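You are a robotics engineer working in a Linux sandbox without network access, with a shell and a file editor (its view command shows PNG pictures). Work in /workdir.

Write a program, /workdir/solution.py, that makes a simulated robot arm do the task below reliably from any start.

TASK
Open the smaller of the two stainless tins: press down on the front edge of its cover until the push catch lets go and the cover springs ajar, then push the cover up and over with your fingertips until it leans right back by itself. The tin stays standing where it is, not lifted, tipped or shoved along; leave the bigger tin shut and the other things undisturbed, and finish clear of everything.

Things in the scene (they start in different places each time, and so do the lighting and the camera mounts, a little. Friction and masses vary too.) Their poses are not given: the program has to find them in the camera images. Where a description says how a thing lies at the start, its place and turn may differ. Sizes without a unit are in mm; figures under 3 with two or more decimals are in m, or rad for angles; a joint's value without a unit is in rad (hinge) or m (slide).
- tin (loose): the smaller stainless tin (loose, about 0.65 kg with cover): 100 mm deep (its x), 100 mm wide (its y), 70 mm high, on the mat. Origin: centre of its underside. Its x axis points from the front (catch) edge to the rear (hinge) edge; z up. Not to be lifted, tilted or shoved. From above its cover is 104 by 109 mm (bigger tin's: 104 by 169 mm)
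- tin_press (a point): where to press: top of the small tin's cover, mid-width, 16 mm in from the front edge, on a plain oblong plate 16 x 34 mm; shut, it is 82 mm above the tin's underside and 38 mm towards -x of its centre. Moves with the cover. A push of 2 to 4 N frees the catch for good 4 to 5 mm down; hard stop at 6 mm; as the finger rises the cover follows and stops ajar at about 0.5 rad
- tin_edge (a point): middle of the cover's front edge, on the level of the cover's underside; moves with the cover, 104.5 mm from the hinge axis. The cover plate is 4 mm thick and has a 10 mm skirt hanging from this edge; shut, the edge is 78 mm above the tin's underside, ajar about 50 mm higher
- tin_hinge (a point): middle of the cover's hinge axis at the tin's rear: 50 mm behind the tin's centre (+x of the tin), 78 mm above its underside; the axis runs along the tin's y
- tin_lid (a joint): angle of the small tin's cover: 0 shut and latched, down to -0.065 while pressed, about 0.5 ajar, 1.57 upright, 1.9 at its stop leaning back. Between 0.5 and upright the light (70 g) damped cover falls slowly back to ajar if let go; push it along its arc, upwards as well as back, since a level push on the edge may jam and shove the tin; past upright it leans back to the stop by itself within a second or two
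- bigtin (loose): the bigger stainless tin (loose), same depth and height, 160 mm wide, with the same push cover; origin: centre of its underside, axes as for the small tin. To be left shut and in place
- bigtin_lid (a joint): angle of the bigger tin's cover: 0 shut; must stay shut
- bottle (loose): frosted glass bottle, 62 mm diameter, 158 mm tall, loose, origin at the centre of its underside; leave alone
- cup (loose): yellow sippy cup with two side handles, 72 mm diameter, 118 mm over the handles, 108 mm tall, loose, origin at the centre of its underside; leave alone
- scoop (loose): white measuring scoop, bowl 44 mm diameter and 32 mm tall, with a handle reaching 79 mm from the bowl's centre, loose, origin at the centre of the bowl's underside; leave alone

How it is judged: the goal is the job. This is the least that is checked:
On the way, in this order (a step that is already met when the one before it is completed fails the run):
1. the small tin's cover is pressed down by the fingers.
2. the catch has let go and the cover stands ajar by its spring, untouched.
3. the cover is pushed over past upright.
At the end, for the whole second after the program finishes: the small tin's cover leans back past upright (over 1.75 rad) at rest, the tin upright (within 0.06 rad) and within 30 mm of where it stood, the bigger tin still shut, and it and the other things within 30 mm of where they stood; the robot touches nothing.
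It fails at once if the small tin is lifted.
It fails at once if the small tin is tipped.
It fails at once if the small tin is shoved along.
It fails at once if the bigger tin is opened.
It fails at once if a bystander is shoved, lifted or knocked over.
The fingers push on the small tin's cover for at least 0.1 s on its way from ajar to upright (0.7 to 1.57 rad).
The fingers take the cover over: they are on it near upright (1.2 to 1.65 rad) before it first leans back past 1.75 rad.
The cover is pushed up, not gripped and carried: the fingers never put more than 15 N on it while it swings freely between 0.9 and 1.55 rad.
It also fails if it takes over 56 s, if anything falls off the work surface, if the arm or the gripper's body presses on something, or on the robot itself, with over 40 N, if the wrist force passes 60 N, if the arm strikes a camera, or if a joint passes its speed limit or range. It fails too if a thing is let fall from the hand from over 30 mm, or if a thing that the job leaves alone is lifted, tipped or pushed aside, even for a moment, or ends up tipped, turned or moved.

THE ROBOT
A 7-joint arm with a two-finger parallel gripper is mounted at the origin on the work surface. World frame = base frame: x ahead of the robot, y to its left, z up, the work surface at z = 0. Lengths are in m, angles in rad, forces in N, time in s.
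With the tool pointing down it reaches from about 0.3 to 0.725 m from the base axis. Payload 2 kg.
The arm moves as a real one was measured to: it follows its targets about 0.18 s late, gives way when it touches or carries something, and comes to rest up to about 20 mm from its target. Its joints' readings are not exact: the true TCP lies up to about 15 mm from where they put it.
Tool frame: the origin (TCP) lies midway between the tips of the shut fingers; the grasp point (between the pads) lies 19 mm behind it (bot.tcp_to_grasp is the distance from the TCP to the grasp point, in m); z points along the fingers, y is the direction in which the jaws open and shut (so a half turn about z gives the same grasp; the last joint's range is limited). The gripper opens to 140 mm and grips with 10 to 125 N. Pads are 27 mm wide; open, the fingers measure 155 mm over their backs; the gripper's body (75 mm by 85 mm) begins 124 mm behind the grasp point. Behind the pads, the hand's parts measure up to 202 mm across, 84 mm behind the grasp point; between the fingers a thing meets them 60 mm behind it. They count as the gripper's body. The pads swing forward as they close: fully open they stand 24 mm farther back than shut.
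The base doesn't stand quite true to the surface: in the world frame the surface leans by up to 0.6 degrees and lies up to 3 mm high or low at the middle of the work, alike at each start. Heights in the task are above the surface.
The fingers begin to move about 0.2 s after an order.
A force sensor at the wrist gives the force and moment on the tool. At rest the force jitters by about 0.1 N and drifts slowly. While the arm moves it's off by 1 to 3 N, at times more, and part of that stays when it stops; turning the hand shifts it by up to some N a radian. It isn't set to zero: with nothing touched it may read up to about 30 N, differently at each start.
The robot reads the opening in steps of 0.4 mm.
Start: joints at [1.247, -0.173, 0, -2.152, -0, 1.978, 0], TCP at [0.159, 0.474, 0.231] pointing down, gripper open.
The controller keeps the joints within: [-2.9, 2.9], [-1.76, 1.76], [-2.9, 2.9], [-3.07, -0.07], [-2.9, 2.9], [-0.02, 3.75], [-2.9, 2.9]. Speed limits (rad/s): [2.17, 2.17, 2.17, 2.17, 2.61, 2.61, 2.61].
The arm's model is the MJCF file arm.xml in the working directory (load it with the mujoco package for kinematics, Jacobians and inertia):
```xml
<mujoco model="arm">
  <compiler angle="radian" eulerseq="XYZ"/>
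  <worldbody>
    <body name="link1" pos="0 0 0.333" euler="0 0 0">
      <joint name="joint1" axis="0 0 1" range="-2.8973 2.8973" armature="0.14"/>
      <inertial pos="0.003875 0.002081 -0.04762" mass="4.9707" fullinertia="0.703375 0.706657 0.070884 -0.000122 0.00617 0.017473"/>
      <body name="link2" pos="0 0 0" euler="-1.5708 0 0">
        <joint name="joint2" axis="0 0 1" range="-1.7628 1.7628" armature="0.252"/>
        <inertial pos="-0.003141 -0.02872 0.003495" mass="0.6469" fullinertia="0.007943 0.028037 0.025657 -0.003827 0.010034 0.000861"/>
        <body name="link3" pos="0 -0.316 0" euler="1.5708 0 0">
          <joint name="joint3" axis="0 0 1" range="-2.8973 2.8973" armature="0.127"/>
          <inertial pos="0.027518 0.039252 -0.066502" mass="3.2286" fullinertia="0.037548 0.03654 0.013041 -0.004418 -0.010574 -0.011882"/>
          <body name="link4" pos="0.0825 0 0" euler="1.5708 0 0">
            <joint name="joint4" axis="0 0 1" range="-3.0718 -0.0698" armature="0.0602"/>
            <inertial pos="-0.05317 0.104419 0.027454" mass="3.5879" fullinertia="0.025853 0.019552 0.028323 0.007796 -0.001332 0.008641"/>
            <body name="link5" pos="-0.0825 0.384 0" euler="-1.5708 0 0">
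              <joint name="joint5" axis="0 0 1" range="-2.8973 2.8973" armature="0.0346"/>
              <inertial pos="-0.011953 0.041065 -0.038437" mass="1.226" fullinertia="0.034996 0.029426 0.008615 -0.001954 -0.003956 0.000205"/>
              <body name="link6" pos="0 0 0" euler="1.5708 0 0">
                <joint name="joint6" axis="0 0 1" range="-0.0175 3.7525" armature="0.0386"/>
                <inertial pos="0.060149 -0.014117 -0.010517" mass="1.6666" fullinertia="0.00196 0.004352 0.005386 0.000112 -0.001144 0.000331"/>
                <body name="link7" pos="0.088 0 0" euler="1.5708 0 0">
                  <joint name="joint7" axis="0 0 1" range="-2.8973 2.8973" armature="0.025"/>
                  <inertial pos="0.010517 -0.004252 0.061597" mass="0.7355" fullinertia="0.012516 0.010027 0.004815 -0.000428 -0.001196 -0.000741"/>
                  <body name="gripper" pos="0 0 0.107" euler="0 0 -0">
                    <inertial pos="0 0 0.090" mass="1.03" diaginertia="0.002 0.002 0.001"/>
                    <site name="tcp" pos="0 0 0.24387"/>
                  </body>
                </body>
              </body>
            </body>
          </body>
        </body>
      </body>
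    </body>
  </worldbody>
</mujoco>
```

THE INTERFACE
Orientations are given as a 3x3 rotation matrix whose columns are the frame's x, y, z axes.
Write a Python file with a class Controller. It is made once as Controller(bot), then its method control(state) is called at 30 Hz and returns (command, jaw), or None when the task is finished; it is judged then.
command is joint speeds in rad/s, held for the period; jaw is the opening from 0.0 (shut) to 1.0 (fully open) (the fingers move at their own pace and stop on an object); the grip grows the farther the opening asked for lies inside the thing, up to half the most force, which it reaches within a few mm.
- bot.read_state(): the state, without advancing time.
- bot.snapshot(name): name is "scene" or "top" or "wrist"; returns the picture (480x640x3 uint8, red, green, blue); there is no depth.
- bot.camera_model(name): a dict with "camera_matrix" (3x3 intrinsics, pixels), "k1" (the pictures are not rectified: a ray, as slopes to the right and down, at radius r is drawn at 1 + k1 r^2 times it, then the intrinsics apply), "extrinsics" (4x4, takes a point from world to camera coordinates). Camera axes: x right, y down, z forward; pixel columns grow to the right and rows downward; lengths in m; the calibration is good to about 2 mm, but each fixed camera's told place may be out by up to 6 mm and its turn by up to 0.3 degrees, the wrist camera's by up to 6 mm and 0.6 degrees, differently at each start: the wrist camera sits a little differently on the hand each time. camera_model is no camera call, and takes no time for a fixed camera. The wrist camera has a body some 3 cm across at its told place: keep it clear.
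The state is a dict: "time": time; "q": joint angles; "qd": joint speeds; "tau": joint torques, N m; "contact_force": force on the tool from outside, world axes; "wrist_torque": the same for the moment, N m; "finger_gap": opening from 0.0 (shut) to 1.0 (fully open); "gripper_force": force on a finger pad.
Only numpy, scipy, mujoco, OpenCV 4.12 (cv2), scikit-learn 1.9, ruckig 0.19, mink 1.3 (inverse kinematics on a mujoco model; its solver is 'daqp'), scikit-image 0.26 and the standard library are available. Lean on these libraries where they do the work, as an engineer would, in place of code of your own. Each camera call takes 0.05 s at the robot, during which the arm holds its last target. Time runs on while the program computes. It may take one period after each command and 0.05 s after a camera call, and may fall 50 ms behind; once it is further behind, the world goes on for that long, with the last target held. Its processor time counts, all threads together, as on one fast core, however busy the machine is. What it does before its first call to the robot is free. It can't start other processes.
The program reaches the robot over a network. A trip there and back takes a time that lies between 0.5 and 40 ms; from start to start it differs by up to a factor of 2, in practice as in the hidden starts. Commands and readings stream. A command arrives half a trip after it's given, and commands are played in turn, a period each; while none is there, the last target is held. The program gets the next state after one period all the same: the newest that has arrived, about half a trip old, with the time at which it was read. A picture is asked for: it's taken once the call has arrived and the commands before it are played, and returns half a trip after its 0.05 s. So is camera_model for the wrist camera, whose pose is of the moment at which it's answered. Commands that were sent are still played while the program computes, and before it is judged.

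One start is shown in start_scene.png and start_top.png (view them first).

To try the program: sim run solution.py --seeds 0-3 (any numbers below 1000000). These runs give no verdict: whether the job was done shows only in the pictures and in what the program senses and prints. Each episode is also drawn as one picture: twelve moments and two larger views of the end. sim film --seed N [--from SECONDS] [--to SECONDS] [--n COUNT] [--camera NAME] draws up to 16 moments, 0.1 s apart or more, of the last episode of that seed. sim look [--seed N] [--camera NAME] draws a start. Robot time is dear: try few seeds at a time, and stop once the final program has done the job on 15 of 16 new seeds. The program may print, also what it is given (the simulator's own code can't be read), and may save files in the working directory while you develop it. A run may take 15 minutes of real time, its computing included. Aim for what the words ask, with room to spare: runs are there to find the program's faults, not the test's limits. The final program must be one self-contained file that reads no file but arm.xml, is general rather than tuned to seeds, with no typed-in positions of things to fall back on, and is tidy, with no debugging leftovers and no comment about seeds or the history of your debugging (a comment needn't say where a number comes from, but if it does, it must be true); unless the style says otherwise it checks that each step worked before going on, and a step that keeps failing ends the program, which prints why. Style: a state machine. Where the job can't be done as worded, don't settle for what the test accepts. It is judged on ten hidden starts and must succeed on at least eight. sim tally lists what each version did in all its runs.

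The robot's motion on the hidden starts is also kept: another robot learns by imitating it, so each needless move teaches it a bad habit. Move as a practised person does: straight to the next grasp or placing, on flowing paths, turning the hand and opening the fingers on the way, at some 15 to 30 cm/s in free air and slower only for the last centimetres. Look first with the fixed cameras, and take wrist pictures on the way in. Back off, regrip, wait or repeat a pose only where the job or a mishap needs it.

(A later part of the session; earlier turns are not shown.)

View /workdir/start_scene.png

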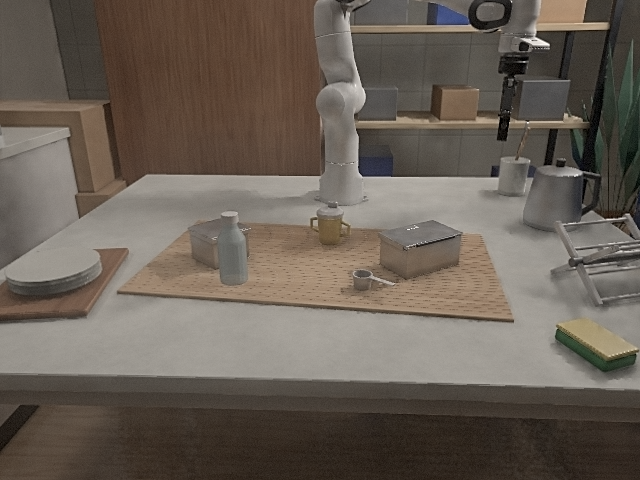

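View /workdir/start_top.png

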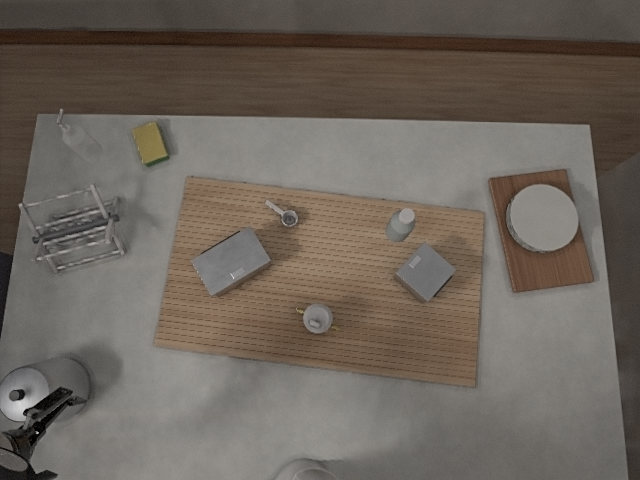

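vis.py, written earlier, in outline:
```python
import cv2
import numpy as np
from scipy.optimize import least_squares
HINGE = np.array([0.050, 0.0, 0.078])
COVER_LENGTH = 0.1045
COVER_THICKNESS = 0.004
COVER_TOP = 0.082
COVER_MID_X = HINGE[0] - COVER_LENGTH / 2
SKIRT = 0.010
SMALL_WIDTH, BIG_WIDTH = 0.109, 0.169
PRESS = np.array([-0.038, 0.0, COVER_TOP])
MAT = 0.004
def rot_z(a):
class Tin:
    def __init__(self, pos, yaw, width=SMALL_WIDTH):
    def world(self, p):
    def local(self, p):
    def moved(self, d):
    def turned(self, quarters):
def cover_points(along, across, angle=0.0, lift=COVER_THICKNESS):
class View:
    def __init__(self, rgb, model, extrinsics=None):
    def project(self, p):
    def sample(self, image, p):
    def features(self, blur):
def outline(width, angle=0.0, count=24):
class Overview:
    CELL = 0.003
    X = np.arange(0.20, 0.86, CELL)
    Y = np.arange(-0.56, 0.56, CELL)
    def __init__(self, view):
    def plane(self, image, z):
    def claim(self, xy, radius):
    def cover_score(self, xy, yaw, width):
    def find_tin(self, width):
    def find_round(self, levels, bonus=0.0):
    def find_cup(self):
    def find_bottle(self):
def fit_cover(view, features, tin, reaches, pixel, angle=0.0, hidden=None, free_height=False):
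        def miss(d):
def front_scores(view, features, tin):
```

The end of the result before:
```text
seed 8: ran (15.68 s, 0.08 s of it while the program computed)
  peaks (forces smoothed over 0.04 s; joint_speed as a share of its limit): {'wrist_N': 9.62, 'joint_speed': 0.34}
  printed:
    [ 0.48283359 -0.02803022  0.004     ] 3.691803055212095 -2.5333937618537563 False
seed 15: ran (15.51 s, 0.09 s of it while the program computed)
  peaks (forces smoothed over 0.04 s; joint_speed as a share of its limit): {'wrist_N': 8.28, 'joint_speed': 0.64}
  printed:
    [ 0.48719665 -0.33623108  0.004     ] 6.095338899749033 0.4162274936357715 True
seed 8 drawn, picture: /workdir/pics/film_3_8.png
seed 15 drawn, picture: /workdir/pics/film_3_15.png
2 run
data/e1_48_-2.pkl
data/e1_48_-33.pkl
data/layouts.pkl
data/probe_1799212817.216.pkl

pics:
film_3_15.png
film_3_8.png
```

View /workdir/pics/film_3_8.png

```bash
cd /workdir; cat > a1.py <<'E'
from vis import *
import pickle,glob,mujoco
m=mujoco.MjModel.from_xml_path('arm.xml');D=mujoco.MjData(m)
def fk(q):
    D.qpos[:]=q;mujoco.mj_kinematics(m,D);T=np.eye(4);T[:3,:3]=D.site_xmat[0].reshape(3,3);T[:3,3]=D.site_xpos[0];return T
np.set_printoptions(precision=1,suppress=True,linewidth=200)
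if __name__=='__main__':
  for k,f in enumerate(['data/e1_48_-2.pkl','data/e1_48_-33.pkl']):
    d=pickle.load(open(f,'rb')); t=Tin(*d['tin']); ims=[]
    for name,tag,im,cm,t0,t1,t2 in d['pics']:
        if name=='wrist':
            print(tag,t0['time'],t1['time'],t2['time'],(np.linalg.inv(fk(t2['q']))@np.linalg.inv(cm['extrinsics']))[:3,3]*1000)
        if tag in('start','ajar1','ajar'): continue
        im=im[...,::-1].copy(); cv2.putText(im,tag,(5,20),0,.7,(0,255,0),2); ims.append(im)
    ims+=[ims[0]*0]*(12-len(ims))
    cv2.imwrite(f'm{k}.png',np.vstack([np.hstack(ims[i*3:i*3+3]) for i in range(4)]))
    f0=d['log'][0][0]['contact_force']
    for i,(st,q,tg,p,tag) in enumerate(d['log']):
        if k==0 and (i%4==0 or tag in('press','hold')): print('%.2f'%st['time'],tag,t.local(p)*1000,t.local(fk(tg)[:3,3])*1000,t.local(fk(st['q'])[:3,3])*1000,(st['contact_force']-f0)@rot_z(t.yaw),(tg-st['q'])*1000,'%.2f'%st['finger_gap'])
E
python a1.py; python -c "import matplotlib"
```

View /workdir/m0.png

View /workdir/m1.png

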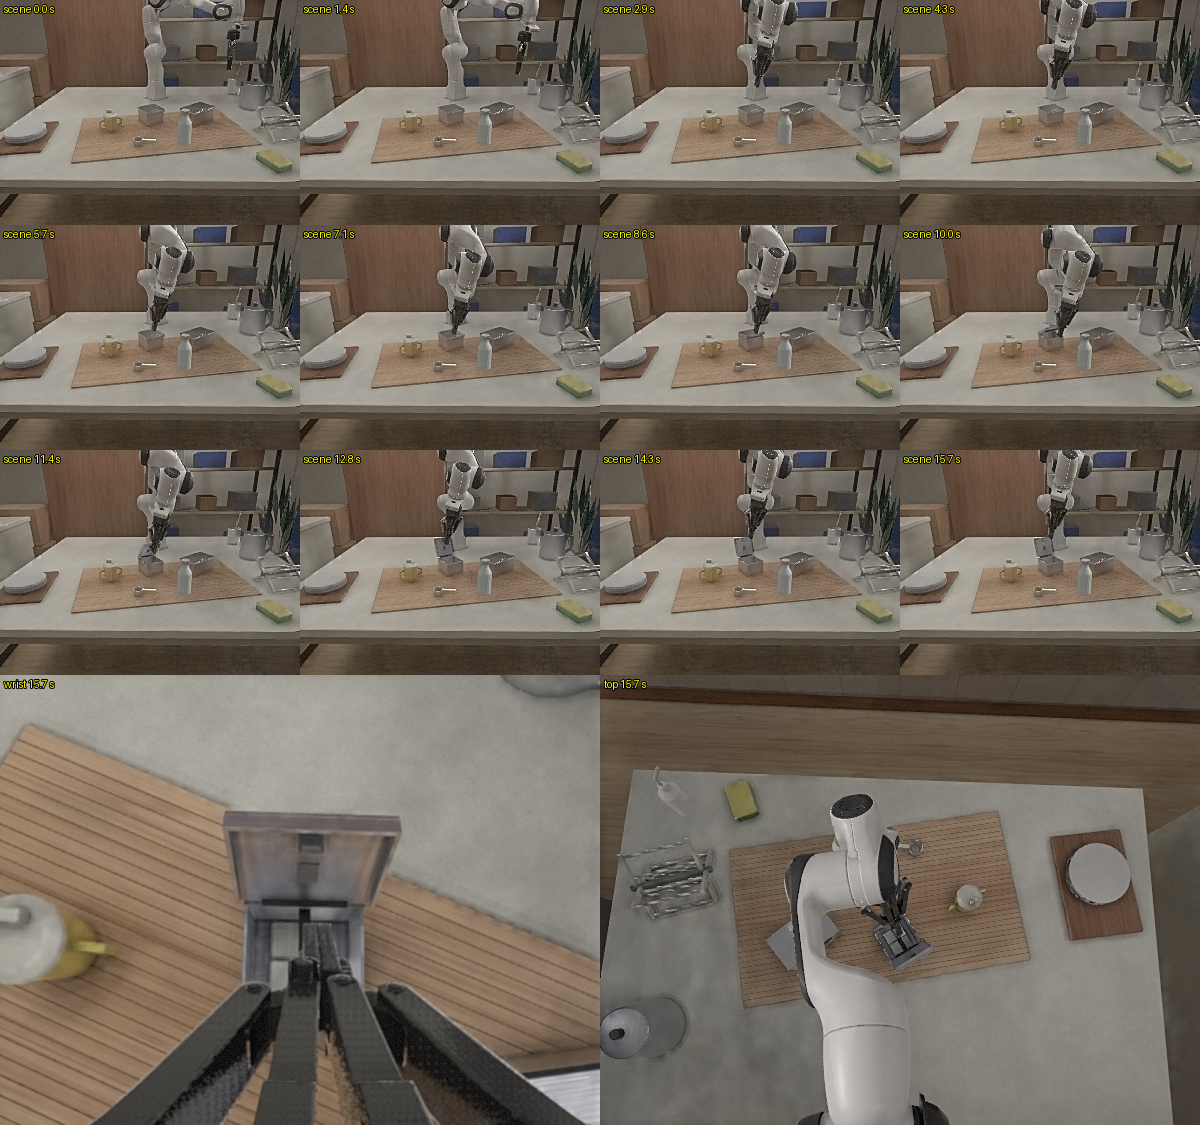

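```text
start 0.05 0.1083 0.1083 [ -78.4   10.3 -224.8]
high 3.7083 3.7667 3.7667 [ -78.4   10.3 -224.8]
moving 4.4667 4.5167 4.525 [ -78.4   10.3 -224.8]
low 5.6583 5.7083 5.7083 [ -78.4   10.3 -224.8]
pressed 7.8083 7.8667 7.8667 [ -78.4   10.3 -224.8]
ajar0 8.8333 8.8917 8.8917 [ -78.4   10.3 -224.8]
ajar1 9.1583 9.2083 9.2167 [ -78.5   10.3 -224.6]
ajar2 9.4833 9.5333 9.5333 [ -78.4   10.3 -224.8]
over 12.675 12.725 12.7333 [ -78.4   10.3 -224.8]
end0 13.5 13.55 13.55 [ -78.4   10.3 -224.8]
end1 13.8833 13.9417 13.9417 [ -78.4   10.3 -224.8]
0.00 transit [  13.8 -596.9  223.7] [  13.8 -596.9  223.7] [  13.8 -596.9  223.7] [0. 0. 0.] [-0.  -6.8 -0.  -8.9 -0.   8.8  0. ] 1.00
0.38 transit [  13.7 -596.   223.7] [  13.7 -596.   223.7] [  13.8 -596.9  223.7] [ 0.  -0.1 -0. ] [-0.8 -7.9 -0.7 -9.8 -0.1  8.1 -0.3] 1.00
0.51 transit [  13.5 -591.7  223.7] [  13.5 -591.7  223.7] [  13.8 -596.9  223.7] [ 0.  -0.1 -0.6] [ -4.8 -12.4  -3.5 -14.1  -0.7   4.8  -1.9] 0.90
0.64 transit [  12.8 -582.2  223.6] [  12.8 -582.2  223.6] [  13.2 -596.2  223.7] [-0.1 -0.4 -0.1] [-14.3 -22.2  -7.4 -23.3  -2.   -2.5  -5.5] 0.66
0.78 transit [  11.8 -566.4  223.4] [  11.8 -566.4  223.4] [  11.  -592.6  223.1] [-0.  -0.7 -0.1] [-28.  -37.7 -11.4 -36.2  -4.3 -14.8 -12.1] 0.42
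0.91 transit [  10.3 -543.7  223.2] [  10.3 -543.7  223.2] [   7.  -583.8  221.1] [-0.4 -0.9 -0.6] [-42.9 -56.1 -16.2 -48.3  -8.3 -32.7 -22.7] 0.19
1.04 transit [   8.3 -514.1  222.9] [   8.3 -514.1  222.9] [   3.4 -567.1  219.2] [-0.3 -0.7 -0.4] [-59.8 -69.4 -20.6 -55.6 -14.2 -48.1 -35. ] 0.00
1.18 transit [   6.  -478.2  222.5] [   6.  -478.2  222.5] [   0.4 -541.1  218.6] [-0.9 -1.4 -0.3] [-78.1 -73.  -24.1 -57.3 -19.2 -55.7 -44.1] 0.00
1.31 transit [   3.2 -436.8  222. ] [   3.2 -436.8  222. ] [  -2.8 -507.3  219. ] [-0.8 -0.7  0. ] [-97.2 -65.7 -26.2 -50.7 -23.7 -60.6 -52.9] 0.00
1.44 transit [   0.2 -391.   221.6] [   0.2 -391.   221.6] [  -6.  -467.   219.4] [ 1.2 -0.4 -0.1] [-115.8  -48.   -26.5  -35.1  -27.9  -63.8  -61.8] 0.00
1.57 transit [  -3.  -342.3  221.1] [  -3.  -342.3  221.1] [  -9.  -421.6  219.4] [-1.  -0.9 -0.1] [-132.3  -21.3  -24.6  -11.3  -30.9  -65.5  -69.9] 0.00
1.71 transit [  -6.3 -292.2  220.5] [  -6.3 -292.2  220.5] [ -11.6 -372.6  219. ] [-0.3 -0.7  0.3] [-144.9   12.3  -19.7   19.9  -31.9  -67.1  -75.5] 0.00
1.84 transit [  -9.7 -242.3  220. ] [  -9.6 -242.3  220. ] [ -11.7 -321.5  217.8] [ 0.4 -0.8  0.2] [-152.3   58.1  -11.6   65.8  -30.2  -73.2  -77.7] 0.00
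1.98 transit [ -12.8 -194.1  219.5] [ -12.8 -194.1  219.5] [  -9.8 -270.6  216.9] [-0.3  0.2  0.1] [-153.7  106.6   -1.1  116.3  -26.3  -80.3  -75.3] 0.00
2.11 transit [ -15.8 -149.3  219.1] [ -15.8 -149.3  219.1] [  -9.8 -221.9  217.2] [-0.2 -0.6 -0.7] [-149.4  140.7    9.4  153.   -22.7  -85.5  -68.8] 0.00
2.24 transit [ -18.5 -109.2  218.6] [ -18.5 -109.2  218.6] [ -11.7 -176.1  217.3] [-1.4 -0.2  0.1] [-141.5  156.7   20.6  175.   -20.4  -90.3  -59.2] 0.00
2.38 transit [-20.7 -74.8 218.3] [-20.7 -74.8 218.3] [ -14.1 -133.3  216.6] [-1.2 -0.   0. ] [-132.9  156.5   35.6  183.4  -19.7  -94.   -47.1] 0.00
2.51 transit [-22.6 -47.  218. ] [-22.6 -47.  218. ] [-16.4 -95.  215.4] [-0.6  0.7 -0.5] [-117.6  143.9   45.   178.8  -20.1  -94.1  -35. ] 0.00
2.64 transit [-24.  -26.  217.8] [-24.  -26.  217.8] [-18.7 -63.4 214.1] [-0.2  0.6 -0.9] [-97.2 122.9  46.9 161.9 -20.6 -89.3 -25.5] 0.00
2.77 transit [-24.9 -11.8 217.6] [-24.9 -11.8 217.6] [-21.  -38.6 212.9] [-0.1  0.6  0. ] [-76.5  96.5  45.9 135.  -20.6 -79.8 -18.6] 0.00
2.91 transit [-25.4  -3.8 217.5] [-25.4  -3.8 217.5] [-23.2 -20.6 212. ] [ 0.1  0.  -0.1] [-57.7  68.1  43.5 102.1 -20.  -67.2 -13.8] 0.00
3.04 transit [-25.6  -0.5 217.5] [-25.6  -0.5 217.5] [-25.3  -9.  211.4] [0.4 0.2 0.3] [-41.9  41.9  40.2  69.4 -18.7 -54.1 -10.9] 0.00
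3.17 transit [-25.7  -0.  217.5] [-25.7  -0.  217.5] [-27.   -3.  211.1] [-0.3 -0.2  0. ] [-30.6  22.5  36.   44.  -17.3 -43.5  -9.4] 0.00
3.31 transit [-25.7  -0.  217.5] [-25.7  -0.  217.5] [-28.3  -1.2 211.3] [-0.3 -0.2  0.1] [-24.3  13.6  31.   31.4 -16.1 -37.8  -8.3] 0.00
3.44 transit [-25.7  -0.  217.5] [-25.7  -0.  217.5] [-29.   -1.4 211.9] [-0.2 -0.5  0.1] [-21.4  12.   26.6  27.6 -15.2 -35.2  -7.5] 0.00
3.58 transit [-25.7  -0.  217.5] [-25.7  -0.  217.5] [-29.4  -1.8 212.4] [-0.1 -0.4  0.2] [-19.7  12.   23.6  26.3 -14.6 -34.   -7. ] 0.00
3.71 down [-25.7  -0.  217.5] [-25.4   0.1 217.8] [-29.4  -1.8 212.5] [-0.2 -0.3  0.1] [-19.2  12.8  23.   27.7 -15.1 -36.   -7.1] 0.00
3.90 down [-25.7  -0.  215.2] [-24.4   0.6 216.9] [-29.2  -1.6 212.5] [-0.3 -0.2 -0. ] [-21.2  16.9  25.9  29.9 -18.  -38.8  -7.8] 0.00
4.03 down [-25.7  -0.  206.4] [-23.7   1.  209.2] [-28.1  -1.5 213. ] [-0.1 -0.5  0.4] [-22.1  23.6  26.4  18.3 -18.5 -22.5  -6.2] 0.00
4.17 down [-25.7  -0.  190.6] [-23.3   1.4 193.7] [-27.5  -1.2 211.1] [ 0.1 -0.3  0.5] [-21.1  31.   24.3  -6.3 -18.3   9.4  -1.5] 0.00
4.30 down [-25.7  -0.  170.2] [-23.2   1.7 171.8] [-25.9  -1.5 204.6] [-0.3 -0.2  0.8] [-19.8  33.1  21.7 -41.2 -18.6  57.6   5.7] 0.00
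4.43 down [-25.7  -0.  149.2] [-23.3   1.9 147.9] [-25.3  -1.2 189.7] [-0.1  0.2  1.1] [-18.7  28.7  20.  -69.3 -19.4  95.5  14.8] 0.00
4.62 down [-25.7   0.  132. ] [-23.1   1.6 127.9] [-25.6   0.4 156.3] [-0.3 -0.1 -0.4] [-16.4   8.4  19.3 -62.5 -18.1  78.7  25.2] 0.00
4.76 down [-25.7   0.  121.3] [-23.1   1.1 116.4] [-25.4   0.8 137.7] [-0.5 -0.4 -0.6] [-15.7  -3.2  19.9 -60.4 -18.1  71.3  34.4] 0.00
4.89 down [-25.7   0.  117.7] [-23.2   0.8 113. ] [-25.2   0.7 122.8] [-0.3 -0.1 -0.3] [-14.9 -14.4  20.1 -46.8 -17.6  47.7  35.9] 0.00
5.03 down [-25.7   0.  117.5] [-23.5   0.8 113.6] [-24.4  -0.1 114.5] [ 0.1 -0.2 -0.5] [-14.6 -22.   19.7 -33.7 -16.7  29.2  33.3] 0.00
5.16 down [-25.7   0.  117.5] [-23.8   0.9 114.9] [-24.7  -0.5 112.5] [-0.2 -0.2 -0. ] [-14.8 -26.1  19.1 -31.  -16.2  23.7  30.7] 0.00
5.29 down [-25.7   0.  117.5] [-23.8   1.  116.2] [-25.8  -0.2 112.3] [-0.3 -0.4  0.1] [-14.9 -30.2  18.8 -33.  -16.2  21.5  28.6] 0.00
5.42 down [-25.7   0.  117.5] [-23.7   1.  117.6] [-26.3   0.1 112.5] [-0.1 -0.3  0. ] [-15.  -33.9  18.8 -35.  -16.   20.2  26.9] 0.00
5.56 down [-25.7   0.  117.5] [-23.5   0.9 118.8] [-26.6   0.4 113.4] [-0.1 -0.4  0.1] [-14.9 -35.7  18.8 -37.1 -16.   20.1  25.9] 0.00
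5.66 press [-25.7   0.  116.7] [-23.3   0.8 118.4] [-27.    0.7 114.5] [ 0.1 -0.3  0. ] [-14.8 -34.2  18.9 -39.  -16.   21.8  25.8] 0.00
5.74 press [-25.7   0.  115.8] [-23.3   0.8 117.6] [-27.3   0.9 115.5] [ 0.1 -0.4  0.2] [-14.7 -31.4  18.8 -40.  -16.1  23.6  25.8] 0.00
5.78 press [-25.7   0.  115. ] [-23.3   0.8 116.7] [-27.5   1.  115.9] [-0.2 -0.3  0.1] [-14.7 -29.7  18.8 -40.9 -16.2  25.4  26. ] 0.00
5.81 press [-25.7   0.  114.2] [-23.3   0.8 115.9] [-27.6   1.  116.2] [-0.4 -0.3  0.4] [-14.8 -28.2  18.8 -41.8 -16.3  27.2  26.2] 0.00
5.84 press [-25.7   0.  113.3] [-23.3   0.8 115.1] [-27.6   1.1 116.4] [-0.3 -0.3  0.4] [-14.8 -26.9  18.8 -42.7 -16.3  29.   26.5] 0.00
5.88 press [-25.7   0.  112.5] [-23.3   0.8 114.3] [-27.7   1.1 116.5] [-0.1 -0.4  0.4] [-14.8 -25.8  18.8 -43.5 -16.4  30.8  26.6] 0.00
5.91 press [-25.7   0.  111.7] [-23.3   0.8 113.4] [-27.6   1.  116.4] [-0.1 -0.3  0.5] [-14.8 -24.8  18.7 -44.1 -16.5  32.4  26.8] 0.00
5.94 press [-25.7   0.  110.8] [-23.4   0.8 112.6] [-27.6   1.  116.1] [-0.1 -0.4  0.5] [-14.9 -23.9  18.7 -44.3 -16.6  33.4  26.9] 0.00
5.97 press [-25.7   0.  110. ] [-23.4   0.7 111.8] [-27.5   0.9 115.7] [-0.4 -0.1  0.2] [-14.9 -23.   18.7 -44.2 -16.7  34.   26.9] 0.00
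6.01 press [-25.7   0.  109.2] [-23.4   0.7 110.9] [-27.4   0.8 115.2] [-0.3 -0.2  0.5] [-14.9 -22.1  18.7 -43.7 -16.7  34.2  26.9] 0.00
6.04 press [-25.7   0.  108.3] [-23.4   0.7 110.1] [-27.3   0.7 114.6] [ 0.1 -0.3  0.2] [-14.9 -21.1  18.7 -43.  -16.8  34.3  27. ] 0.00
6.08 press [-25.7   0.  107.5] [-23.4   0.7 109.3] [-27.1   0.6 113.9] [ 0.  -0.2  0. ] [-14.9 -20.2  18.7 -42.1 -16.8  34.2  27. ] 0.00
6.11 press [-25.7   0.  106.7] [-23.4   0.7 108.5] [-27.    0.5 113.3] [ 0.  -0.1  0.4] [-14.9 -19.3  18.7 -41.1 -16.9  34.   26.9] 0.00
6.14 press [-25.7   0.  105.8] [-23.4   0.7 107.6] [-26.8   0.4 112.5] [-0.1 -0.2  0.1] [-14.9 -18.3  18.7 -40.1 -16.9  33.8  26.9] 0.00
6.17 press [-25.7   0.  105. ] [-23.4   0.7 106.8] [-26.6   0.3 111.8] [-0.3 -0.3  0.2] [-14.9 -17.4  18.7 -39.1 -16.9  33.5  26.9] 0.00
6.21 press [-25.7   0.  104.2] [-23.4   0.7 106. ] [-26.4   0.2 111.1] [-0.  -0.5  0.4] [-14.9 -16.4  18.7 -38.  -16.9  33.3  26.9] 0.00
6.24 press [-25.7   0.  103.3] [-23.4   0.7 105.1] [-26.3   0.1 110.4] [-0.  -0.4  0.2] [-14.9 -15.5  18.7 -37.  -16.9  33.1  26.9] 0.00
6.28 press [-25.7   0.  102.5] [-23.4   0.6 104.3] [-26.1   0.1 109.8] [-0.1 -0.4  0.1] [-14.9 -14.5  18.7 -36.1 -16.9  32.9  26.9] 0.00
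6.31 press [-25.7   0.  101.7] [-23.4   0.6 103.5] [-26.   -0.  109.1] [-0.3 -0.4  0.1] [-14.9 -13.6  18.7 -35.1 -16.9  32.7  26.9] 0.00
6.34 press [-25.7   0.  100.8] [-23.4   0.6 102.7] [-25.8  -0.1 108.5] [-0.6 -0.6  0.3] [-14.9 -12.6  18.6 -34.2 -17.   32.5  27. ] 0.00
6.38 press [-25.7   0.  100. ] [-23.4   0.6 101.8] [-25.7  -0.2 107.8] [-0.3 -0.5  0.1] [-15.  -11.6  18.6 -33.4 -17.   32.4  27. ] 0.00
6.41 press [-25.7   0.   99.2] [-23.4   0.6 101. ] [-25.6  -0.3 107.2] [-0.2 -0.3  0.3] [-15.  -10.7  18.6 -32.5 -17.   32.2  27. ] 0.00
6.44 press [-25.7   0.   98.3] [-23.4   0.6 100.2] [-25.4  -0.4 106.6] [-0.2 -0.3  0.2] [-15.   -9.7  18.6 -31.6 -17.   32.1  27. ] 0.00
6.47 press [-25.7   0.   97.5] [-23.5   0.6  99.4] [-25.3  -0.4 105.9] [-0.2 -0.2  0.3] [-15.   -8.7  18.6 -30.8 -17.1  32.   27.1] 0.00
6.51 press [-25.7   0.   96.7] [-23.5   0.6  98.5] [-25.2  -0.5 105.3] [-0.2 -0.   0.2] [-15.   -7.7  18.6 -30.  -17.1  31.9  27.1] 0.00
6.54 press [-25.7   0.   95.8] [-23.5   0.6  97.7] [-25.1  -0.6 104.7] [-0.1 -0.2  0. ] [-15.   -6.7  18.6 -29.1 -17.1  31.7  27.1] 0.00
6.58 press [-25.7   0.   95. ] [-23.5   0.5  96.9] [-25.   -0.7 104.1] [-0.3 -0.3  0. ] [-15.   -5.7  18.6 -28.3 -17.1  31.6  27.2] 0.00
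6.61 press [-25.7   0.   94.2] [-23.5   0.5  96. ] [-24.9  -0.7 103.5] [-0.3 -0.3  0.3] [-15.   -4.7  18.6 -27.4 -17.2  31.5  27.2] 0.00
6.64 press [-25.7   0.   93.3] [-23.5   0.5  95.2] [-24.7  -0.8 102.9] [-0.2 -0.5  0.3] [-15.   -3.7  18.6 -26.6 -17.2  31.4  27.2] 0.00
6.67 press [-25.7   0.   92.5] [-23.5   0.5  94.4] [-24.6  -0.9 102.3] [-0.2 -0.5  0.2] [-15.   -2.8  18.6 -25.8 -17.2  31.3  27.3] 0.00
6.71 press [-25.7   0.   91.7] [-23.5   0.5  93.6] [-24.5  -0.9 101.6] [-0.3 -0.2  0.2] [-15.   -1.9  18.6 -25.1 -17.2  31.2  27.3] 0.00
6.74 press [-25.7   0.   90.8] [-23.5   0.5  92.7] [-24.4  -1.  101. ] [-0.3 -0.4  0.3] [-15.   -1.2  18.5 -24.5 -17.2  31.1  27.3] 0.00
6.78 press [-25.7   0.   90. ] [-23.5   0.5  91.9] [-24.4  -1.1 100.3] [-0.2 -0.3  0.5] [-15.   -0.6  18.5 -23.9 -17.3  31.   27.3] 0.00
6.81 press [-25.7   0.   89.2] [-23.5   0.5  91.1] [-24.3  -1.1  99.5] [ 0.1 -0.4  0.2] [-15.   -0.1  18.5 -23.5 -17.3  31.   27.4] 0.00
6.84 press [-25.7   0.   88.3] [-23.5   0.4  90.3] [-24.3  -1.1  98.8] [-0.  -0.4  0.1] [-15.    0.3  18.5 -23.1 -17.3  30.9  27.4] 0.00
6.88 press [-25.7   0.   87.5] [-23.5   0.4  89.4] [-24.3  -1.2  98. ] [ 0.1 -0.1  0.4] [-15.    0.6  18.5 -22.8 -17.3  30.8  27.4] 0.00
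6.91 press [-25.7   0.   86.7] [-23.5   0.4  88.6] [-24.2  -1.2  97.2] [-0.2 -0.4  0.8] [-15.    0.8  18.5 -22.6 -17.3  30.7  27.4] 0.00
6.94 press [-25.7   0.   85.8] [-23.5   0.4  87.8] [-24.3  -1.2  96.4] [-0.4 -0.5  1.4] [-15.    1.   18.5 -22.5 -17.3  30.7  27.4] 0.00
6.97 press [-25.7   0.   85. ] [-23.6   0.4  86.9] [-24.3  -1.1  95.8] [-0.5 -0.6  2.8] [-15.1   1.2  18.5 -22.9 -17.2  31.3  27.4] -0.00
7.01 press [-25.7   0.   84.2] [-23.6   0.4  86.1] [-24.3  -1.1  95.6] [-0.6 -0.6  3.8] [-15.1   1.7  18.3 -23.6 -17.   32.8  27.5] -0.00
7.04 press [-25.7   0.   83.3] [-23.6   0.4  85.3] [-24.3  -1.1  95.6] [-0.4 -0.7  3.7] [-15.2   2.7  18.2 -24.3 -16.8  34.5  27.5] -0.00
7.08 press [-25.7   0.   82.5] [-23.6   0.4  84.5] [-24.3  -1.1  95.6] [-0.3 -0.7  3.9] [-15.2   3.8  18.  -25.  -16.7  36.2  27.6] -0.00
7.11 press [-25.7   0.   81.7] [-23.6   0.4  83.6] [-24.3  -1.1  95.6] [-0.4 -0.6  4. ] [-15.2   4.8  17.9 -25.6 -16.6  37.9  27.7] -0.00
7.14 press [-25.7   0.   80.8] [-23.6   0.3  82.8] [-24.3  -1.1  95.5] [-0.2 -0.8  4.2] [-15.3   5.9  17.8 -26.2 -16.6  39.6  27.8] -0.00
7.17 press [-25.7   0.   80. ] [-23.6   0.3  82. ] [-24.3  -1.1  95.5] [-0.2 -0.8  4.4] [-15.3   7.   17.8 -26.7 -16.6  41.   27.9] -0.00
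7.21 press [-25.7   0.   79.2] [-23.6   0.3  81.2] [-24.3  -1.1  95.3] [-0.1 -0.8  4.4] [-15.4   8.   17.7 -27.  -16.6  42.2  28. ] -0.00
7.24 press [-25.7   0.   78.3] [-23.6   0.3  80.3] [-24.3  -1.1  95.1] [-0.1 -0.6  4.2] [-15.4   9.1  17.7 -27.2 -16.6  43.2  28.2] -0.00
7.28 press [-25.7   0.   77.5] [-23.6   0.3  79.5] [-24.3  -1.1  94.8] [-0.3 -0.6  4.1] [-15.5  10.   17.7 -27.2 -16.6  43.9  28.3] -0.00
7.31 press [-25.7   0.   76.7] [-23.6   0.3  78.7] [-24.3  -1.1  94.4] [-0.5 -0.8  4.3] [-15.5  10.9  17.7 -27.1 -16.6  44.4  28.3] -0.00
7.34 press [-25.7   0.   75.8] [-23.6   0.3  77.8] [-24.3  -1.1  93.8] [-0.2 -0.6  4.5] [-15.6  11.6  17.7 -26.9 -16.6  44.7  28.4] -0.00
7.38 press [-25.7   0.   75. ] [-23.6   0.3  77. ] [-24.4  -1.1  93.3] [-0.  -0.7  4.4] [-15.6  12.1  17.7 -26.8 -16.6  44.9  28.4] -0.00
7.41 press [-25.7   0.   74.2] [-23.7   0.2  76.2] [-24.4  -1.1  92.6] [ 0.2 -0.7  4.9] [-15.6  12.6  17.7 -26.6 -16.5  45.   28.4] -0.00
7.44 press [-25.7   0.   73.3] [-23.7   0.2  75.4] [-24.4  -1.1  91.9] [ 0.  -0.7  4.6] [-15.7  12.9  17.7 -26.5 -16.5  45.1  28.4] -0.00
7.47 hold [-25.7   0.   73.3] [-23.7   0.2  75.4] [-24.3  -1.1  91.2] [-0.7 -1.1  9. ] [-15.7  12.   17.7 -25.8 -16.2  43.6  28.1] -0.00
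7.51 hold [-25.7   0.   73.3] [-23.7   0.2  75.4] [-24.3  -1.1  91. ] [-0.8 -1.2 10.6] [-15.7  11.7  17.6 -25.8 -15.9  43.5  27.8] -0.00
7.54 hold [-25.7   0.   73.3] [-23.7   0.2  75.4] [-24.4  -1.1  91.1] [ 0.1 -1.2 10.1] [-15.7  11.7  17.3 -25.8 -15.5  43.5  27.5] -0.00
7.58 hold [-25.7   0.   73.3] [-23.7   0.2  75.4] [-24.4  -1.1  91.1] [-0.1 -1.3  9.9] [-15.8  11.7  17.2 -25.8 -15.1  43.5  27.3] -0.00
7.61 hold [-25.7   0.   73.3] [-23.7   0.2  75.4] [-24.4  -1.1  91.1] [ 0.2 -1.4 10. ] [-15.8  11.7  17.  -25.8 -14.9  43.5  27.1] -0.00
7.64 hold [-25.7   0.   73.3] [-23.7   0.2  75.4] [-24.4  -1.1  91.1] [ 0.1 -1.3  9.7] [-15.8  11.7  17.  -25.8 -14.8  43.5  27. ] -0.00
7.67 hold [-25.7   0.   73.3] [-23.7   0.2  75.4] [-24.4  -1.1  91.1] [ 0.2 -1.4  9.8] [-15.8  11.7  17.  -25.8 -14.8  43.5  27. ] -0.00
7.71 hold [-25.7   0.   73.3] [-23.7   0.2  75.4] [-24.4  -1.1  91.1] [ 0.2 -1.5  9.8] [-15.8  11.7  17.  -25.8 -14.8  43.5  27. ] -0.00
7.74 hold [-25.7   0.   73.3] [-23.7   0.2  75.4] [-24.4  -1.1  91.1] [ 0.2 -1.3  9.9] [-15.8  11.7  17.  -25.8 -14.8  43.5  27. ] -0.00
7.78 hold [-25.7   0.   73.3] [-23.7   0.2  75.4] [-24.4  -1.1  91.1] [ 0.2 -1.4  9.8] [-15.8  11.7  17.  -25.8 -14.8  43.5  27. ] -0.00
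7.93 back [-25.9   0.   74.2] [-23.8   0.2  76.2] [-24.4  -1.1  91.1] [ 0.2 -1.3  9.9] [-15.7  11.1  17.1 -24.4 -14.6  41.4  26.8] -0.00
8.07 back [-27.6   0.   81.8] [-25.5   0.4  83.8] [-24.4  -1.1  91.1] [-0.  -1.3  9.8] [-14.6   5.5  17.7 -11.6 -13.3  23.2  24.8] -0.00
8.20 back [-32.5   0.   96.7] [-30.4   0.6  98.6] [-24.5  -1.1  91.3] [ 1.1 -1.1  7.4] [-11.2   0.8  18.9  21.4 -10.3 -15.1  21.6] -0.00
8.33 back [-45.1   0.  107. ] [-43.    0.9 109.1] [-25.8  -0.7  92.2] [ 0.8 -0.4  0.2] [ -3.7  23.5  21.   81.   -6.1 -55.7  23. ] -0.00
8.47 back [-64.   0. 106.] [-62.2   1.1 108.3] [-33.8   0.9  98.7] [ 0.3 -0.4 -0.4] [  7.4  76.6  19.2 141.3  -1.5 -77.2  30.1] -0.00
8.60 back [-79.   -0.  101.9] [-77.4   1.2 104.4] [-47.6   2.1 108.5] [ 0.4 -0.5  1.7] [ 16.6 110.    9.8 156.    2.2 -70.2  32.7] -0.00
8.73 back [-84.7  -0.  100.1] [-83.2   1.3 102.8] [-64.8   3.4 110.9] [-0.6 -0.9  1.2] [ 15.1  91.5   2.3 117.7   4.2 -57.   27.5] -0.00
8.93 back [-85.  -0. 100.] [-84.2   0.7 102.1] [-81.    4.2 102.3] [-1.2 -0.4 -0.5] [  8.4  42.1  -2.2  62.9   7.7 -52.3  19.1] -0.00
9.06 back [-85.  -0. 100.] [-84.6  -0.6 102.4] [-83.7   4.8  97.5] [-0.5 -0.3 -0.2] [ 13.2  31.7  -8.3  60.2  13.7 -62.1  16.4] -0.00
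9.25 back [-85.  -0. 100.] [-85.   -2.  103.1] [-83.8   4.9  98.3] [ 0.  -0.8  0.1] [ 18.4  23.8 -14.3  48.3  19.1 -51.9  14.7] -0.00
9.38 back [-85.  -0. 100.] [-85.1  -3.2 103.3] [-84.8   4.   99.9] [-0.4 -0.3  0.5] [ 22.6  23.4 -20.3  43.8  22.2 -48.1  12.9] -0.00
9.57 back [-85.  -0. 100.] [-85.1  -4.  103.2] [-85.4   1.9 101. ] [-0.3 -0.6  0.3] [ 21.8  21.3 -21.3  37.3  20.2 -41.3  11.1] -0.00
9.70 back [-85.  -0. 100.] [-85.   -4.4 103. ] [-85.7   1.2 100.8] [-0.1 -0.4  0.1] [ 20.7  19.8 -21.2  34.8  20.  -39.7   9.3] -0.00
9.94 push [-85.  -0. 100.] [-84.7  -4.7 102.8] [-85.7   0.5 100. ] [-0.3 -0.2  0.2] [ 17.3  15.8 -17.3  30.4  17.4 -36.6   7.5] -0.00
10.07 push [-84.2  -0.   99.6] [-83.8  -4.8 102.5] [-85.7   0.5  99.8] [-0.1 -0.5  0.1] [ 17.   12.8 -17.8  25.1  17.5 -34.1   5.6] -0.00
10.21 push [-81.6  -0.   98.1] [-81.   -4.8 101.1] [-85.5   0.4  99.7] [-0.2 -0.4  0.1] [ 15.5   6.1 -18.   10.8  16.7 -26.3   3.4] -0.00
10.34 push [-76.5  -0.   95.4] [-75.5  -4.9  98.2] [-85.2   0.8  99.6] [-0.2 -0.3  0.2] [ 12.8  -7.4 -18.1 -18.   15.4 -10.7   0.9] -0.00
10.47 push [-68.7  -0.   91.6] [-66.7  -5.1  94. ] [-83.9   1.7  99. ] [-0.4 -0.5  0.4] [  8.4 -29.5 -17.4 -62.3  13.5  13.8  -2.3] -0.00
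10.61 push [-59.1  -0.   88.6] [-55.4  -5.5  90.1] [-78.3   1.6  95.7] [-1.  -0.6  0.9] [   1.9  -60.   -14.7 -110.    10.7   44.1   -6.5] -0.00
10.74 push [-49.7  -0.   90.1] [-44.1  -5.9  91.2] [-68.6   0.6  89.5] [-0.4  0.   0.1] [  -5.9  -95.    -9.  -141.8    7.3   62.9  -12.7] -0.00
10.88 push [-42.8   0.  101.1] [-35.4  -6.2 102.3] [-58.7  -0.2  84.6] [-0.7 -0.4 -1.1] [ -13.1 -122.2   -0.7 -136.3    4.5   42.9  -21.8] -0.00
11.01 push [-34.9  -0.  114.7] [-25.9  -6.3 117.1] [-48.6  -1.5  88. ] [-0.5 -0.6 -1.3] [ -16.5 -138.7    3.  -126.5    1.1   24.8  -32. ] -0.00
11.14 push [-24.   -0.  126.1] [-13.8  -6.2 130.1] [-41.3  -1.6 101.3] [-0.5 -0.7 -0.8] [ -20.4 -144.1    5.1 -131.8   -3.8   20.6  -35.7] 0.00
11.28 push [-11.5  -0.  136.3] [  0.1  -6.2 141.1] [-32.7  -1.5 117.3] [-1.5 -0.9  0.5] [ -23.3 -138.1    6.7 -133.6   -9.7   16.6  -35.1] 0.00
11.41 push [  1.8  -0.  144. ] [ 15.1  -6.1 148.7] [-21.   -1.9 131.4] [-0.8 -0.1  0.1] [ -24.6 -126.6    8.  -131.5  -17.    15.4  -32.1] 0.00
11.54 push [ 15.   -0.  149.3] [ 29.7  -5.9 153.4] [ -6.9  -2.3 142. ] [-1.1  0.1  0.9] [ -24.6 -113.3    9.1 -126.3  -22.8   16.8  -28.3] 0.00
11.68 push [ 26.9  -0.  152.6] [ 42.5  -5.5 155.8] [  8.6  -2.7 149. ] [-0.6  0.   0.5] [ -24.7  -99.4   10.3 -117.   -24.5   20.7  -25.4] 0.00
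11.81 push [ 37.    0.  154.1] [ 52.6  -4.9 156.6] [ 24.5  -3.3 153. ] [-0.2  0.1  0.9] [ -24.7  -85.1   11.8 -103.6  -23.    26.9  -23.1] 0.00
11.94 push [ 44.6   0.  154.4] [ 59.2  -4.  156.4] [ 38.9  -4.1 154.8] [-0.4 -0.3 -0.3] [-24.4 -71.   13.9 -87.7 -20.7  34.3 -20.8] 0.00
12.07 push [ 49.7  -0.  154.5] [ 62.5  -2.9 156.1] [ 49.6  -4.5 155.3] [-0.  -0.3 -0.2] [-24.  -57.3  16.7 -70.3 -18.5  37.6 -18.4] 0.00
12.21 push [ 52.4   0.  154.5] [ 63.3  -1.8 155.9] [ 55.3  -4.1 154.9] [-1.2 -0.6  0.2] [-23.7 -44.4  19.9 -52.7 -17.2  32.8 -16.1] -0.00
12.34 push [ 53.4  -0.  154.5] [ 62.8  -0.8 155.9] [ 56.   -3.6 154.7] [-1.2 -0.7  0.6] [-23.5 -34.   21.1 -40.  -17.7  23.8 -14.8] -0.00
12.47 leave [ 53.5  -0.  154.5] [ 62.    0.1 155.9] [ 56.2  -3.4 154.7] [-1.2 -0.6  0.5] [-22.7 -27.1  20.  -31.8 -17.5  19.4 -14.6] -0.00
12.61 leave [ 53.5  -0.  154.5] [ 61.3   1.  155.9] [ 56.2  -3.2 154.7] [-0.9 -0.8  0.2] [-21.6 -23.5  18.5 -27.3 -17.2  18.1 -14.6] -0.00
12.80 leave [ 52.6  -0.  155.4] [ 59.6   1.8 156.8] [ 56.5  -2.8 154.7] [-0.9 -0.7  0.1] [-19.1 -18.7  17.  -18.9 -16.2  14.2 -14.5] -0.00
12.93 leave [ 45.1  -0.  162.9] [ 51.2   2.7 164.4] [ 56.6  -2.6 154.8] [-1.  -0.7 -0.1] [-14.1  -3.4  19.7  20.9 -12.9 -11.6 -12.8] -0.00
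13.07 leave [ 30.5  -0.  177.5] [ 35.3   3.6 179.6] [ 55.2  -2.3 155.6] [ 0.3 -0.2 -0.9] [ -4.4  25.8  22.7  96.4  -6.1 -62.6  -9.6] -0.00
13.20 leave [ 15.1  -0.  192.9] [ 17.8   3.8 197. ] [ 45.3   0.2 163.8] [ 0.7 -0.6 -1.4] [   8.4   62.2   19.4  165.9    0.6 -118.2   -5.8] -0.00
13.33 leave [  5.5  -0.  202.5] [  5.6   2.9 208.5] [ 31.7   2.7 182.2] [-0.5 -0.9 -0.3] [  20.6   82.4    6.   173.7    6.7 -121.1   -2.7] -0.00
13.47 leave [  3.5  -0.  204.5] [  1.    1.6 210.7] [ 17.1   4.7 200.9] [-0.1 -0.6  1.3] [ 20.9  76.1  -4.5 123.7  11.9 -86.5  -0.4] -0.00
13.65 leave [  3.5  -0.  204.5] [  0.1   0.1 209.4] [  3.8   5.8 210.4] [-0.8 -0.6  1. ] [ 14.4  46.9 -10.6  58.4  17.2 -50.    1.9] -0.00
13.78 leave [  3.5  -0.  204.5] [  0.6  -1.5 208.2] [  0.8   5.6 207.8] [-0.7 -0.6  0.5] [ 17.1  29.1 -16.6  39.1  20.6 -43.2   4.3] -0.00
13.97 leave [  3.5  -0.  204.5] [  1.4  -2.8 208.1] [  0.4   4.3 203.2] [-0.2 -0.2 -0.1] [ 20.7  11.  -20.2  26.8  19.1 -38.    6.6] -0.00
14.11 leave [  3.5  -0.  204.5] [  2.2  -3.9 208.6] [  0.8   3.7 202.6] [-0.1 -0.6 -0. ] [ 22.5   4.8 -21.5  21.7  19.  -35.8   9. ] 0.00
14.24 leave [  3.5  -0.  204.5] [  2.8  -4.8 209. ] [  0.9   3.  203. ] [-0.3 -0.3  0.2] [ 22.    0.9 -20.6  16.6  17.9 -33.   11.3] -0.00
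start 0.05 0.1083 0.1083 [ -78.4   10.3 -224.8]
high 3.7167 3.7667 3.775 [ -78.4   10.3 -224.8]
moving 4.475 4.525 4.525 [ -78.4   10.3 -224.8]
low 5.6583 5.7167 5.7167 [ -78.4   10.3 -224.8]
pressed 7.65 7.7 7.7083 [ -78.4   10.3 -224.8]
ajar0 8.675 8.725 8.725 [ -78.4   10.3 -224.8]
ajar1 8.9917 9.0417 9.05 [ -78.4   10.3 -224.8]
ajar2 9.3167 9.3667 9.3667 [ -78.4   10.3 -224.8]
over 12.5083 12.5583 12.5667 [ -78.4   10.3 -224.8]
end0 13.3333 13.3833 13.3833 [ -78.4   10.3 -224.8]
end1 13.7167 13.7667 13.775 [ -78.4   10.3 -224.8]
Traceback (most recent call last):
  File "<string>", line 1, in <module>
    import matplotlib
ModuleNotFoundError: No module named 'matplotlib'
```

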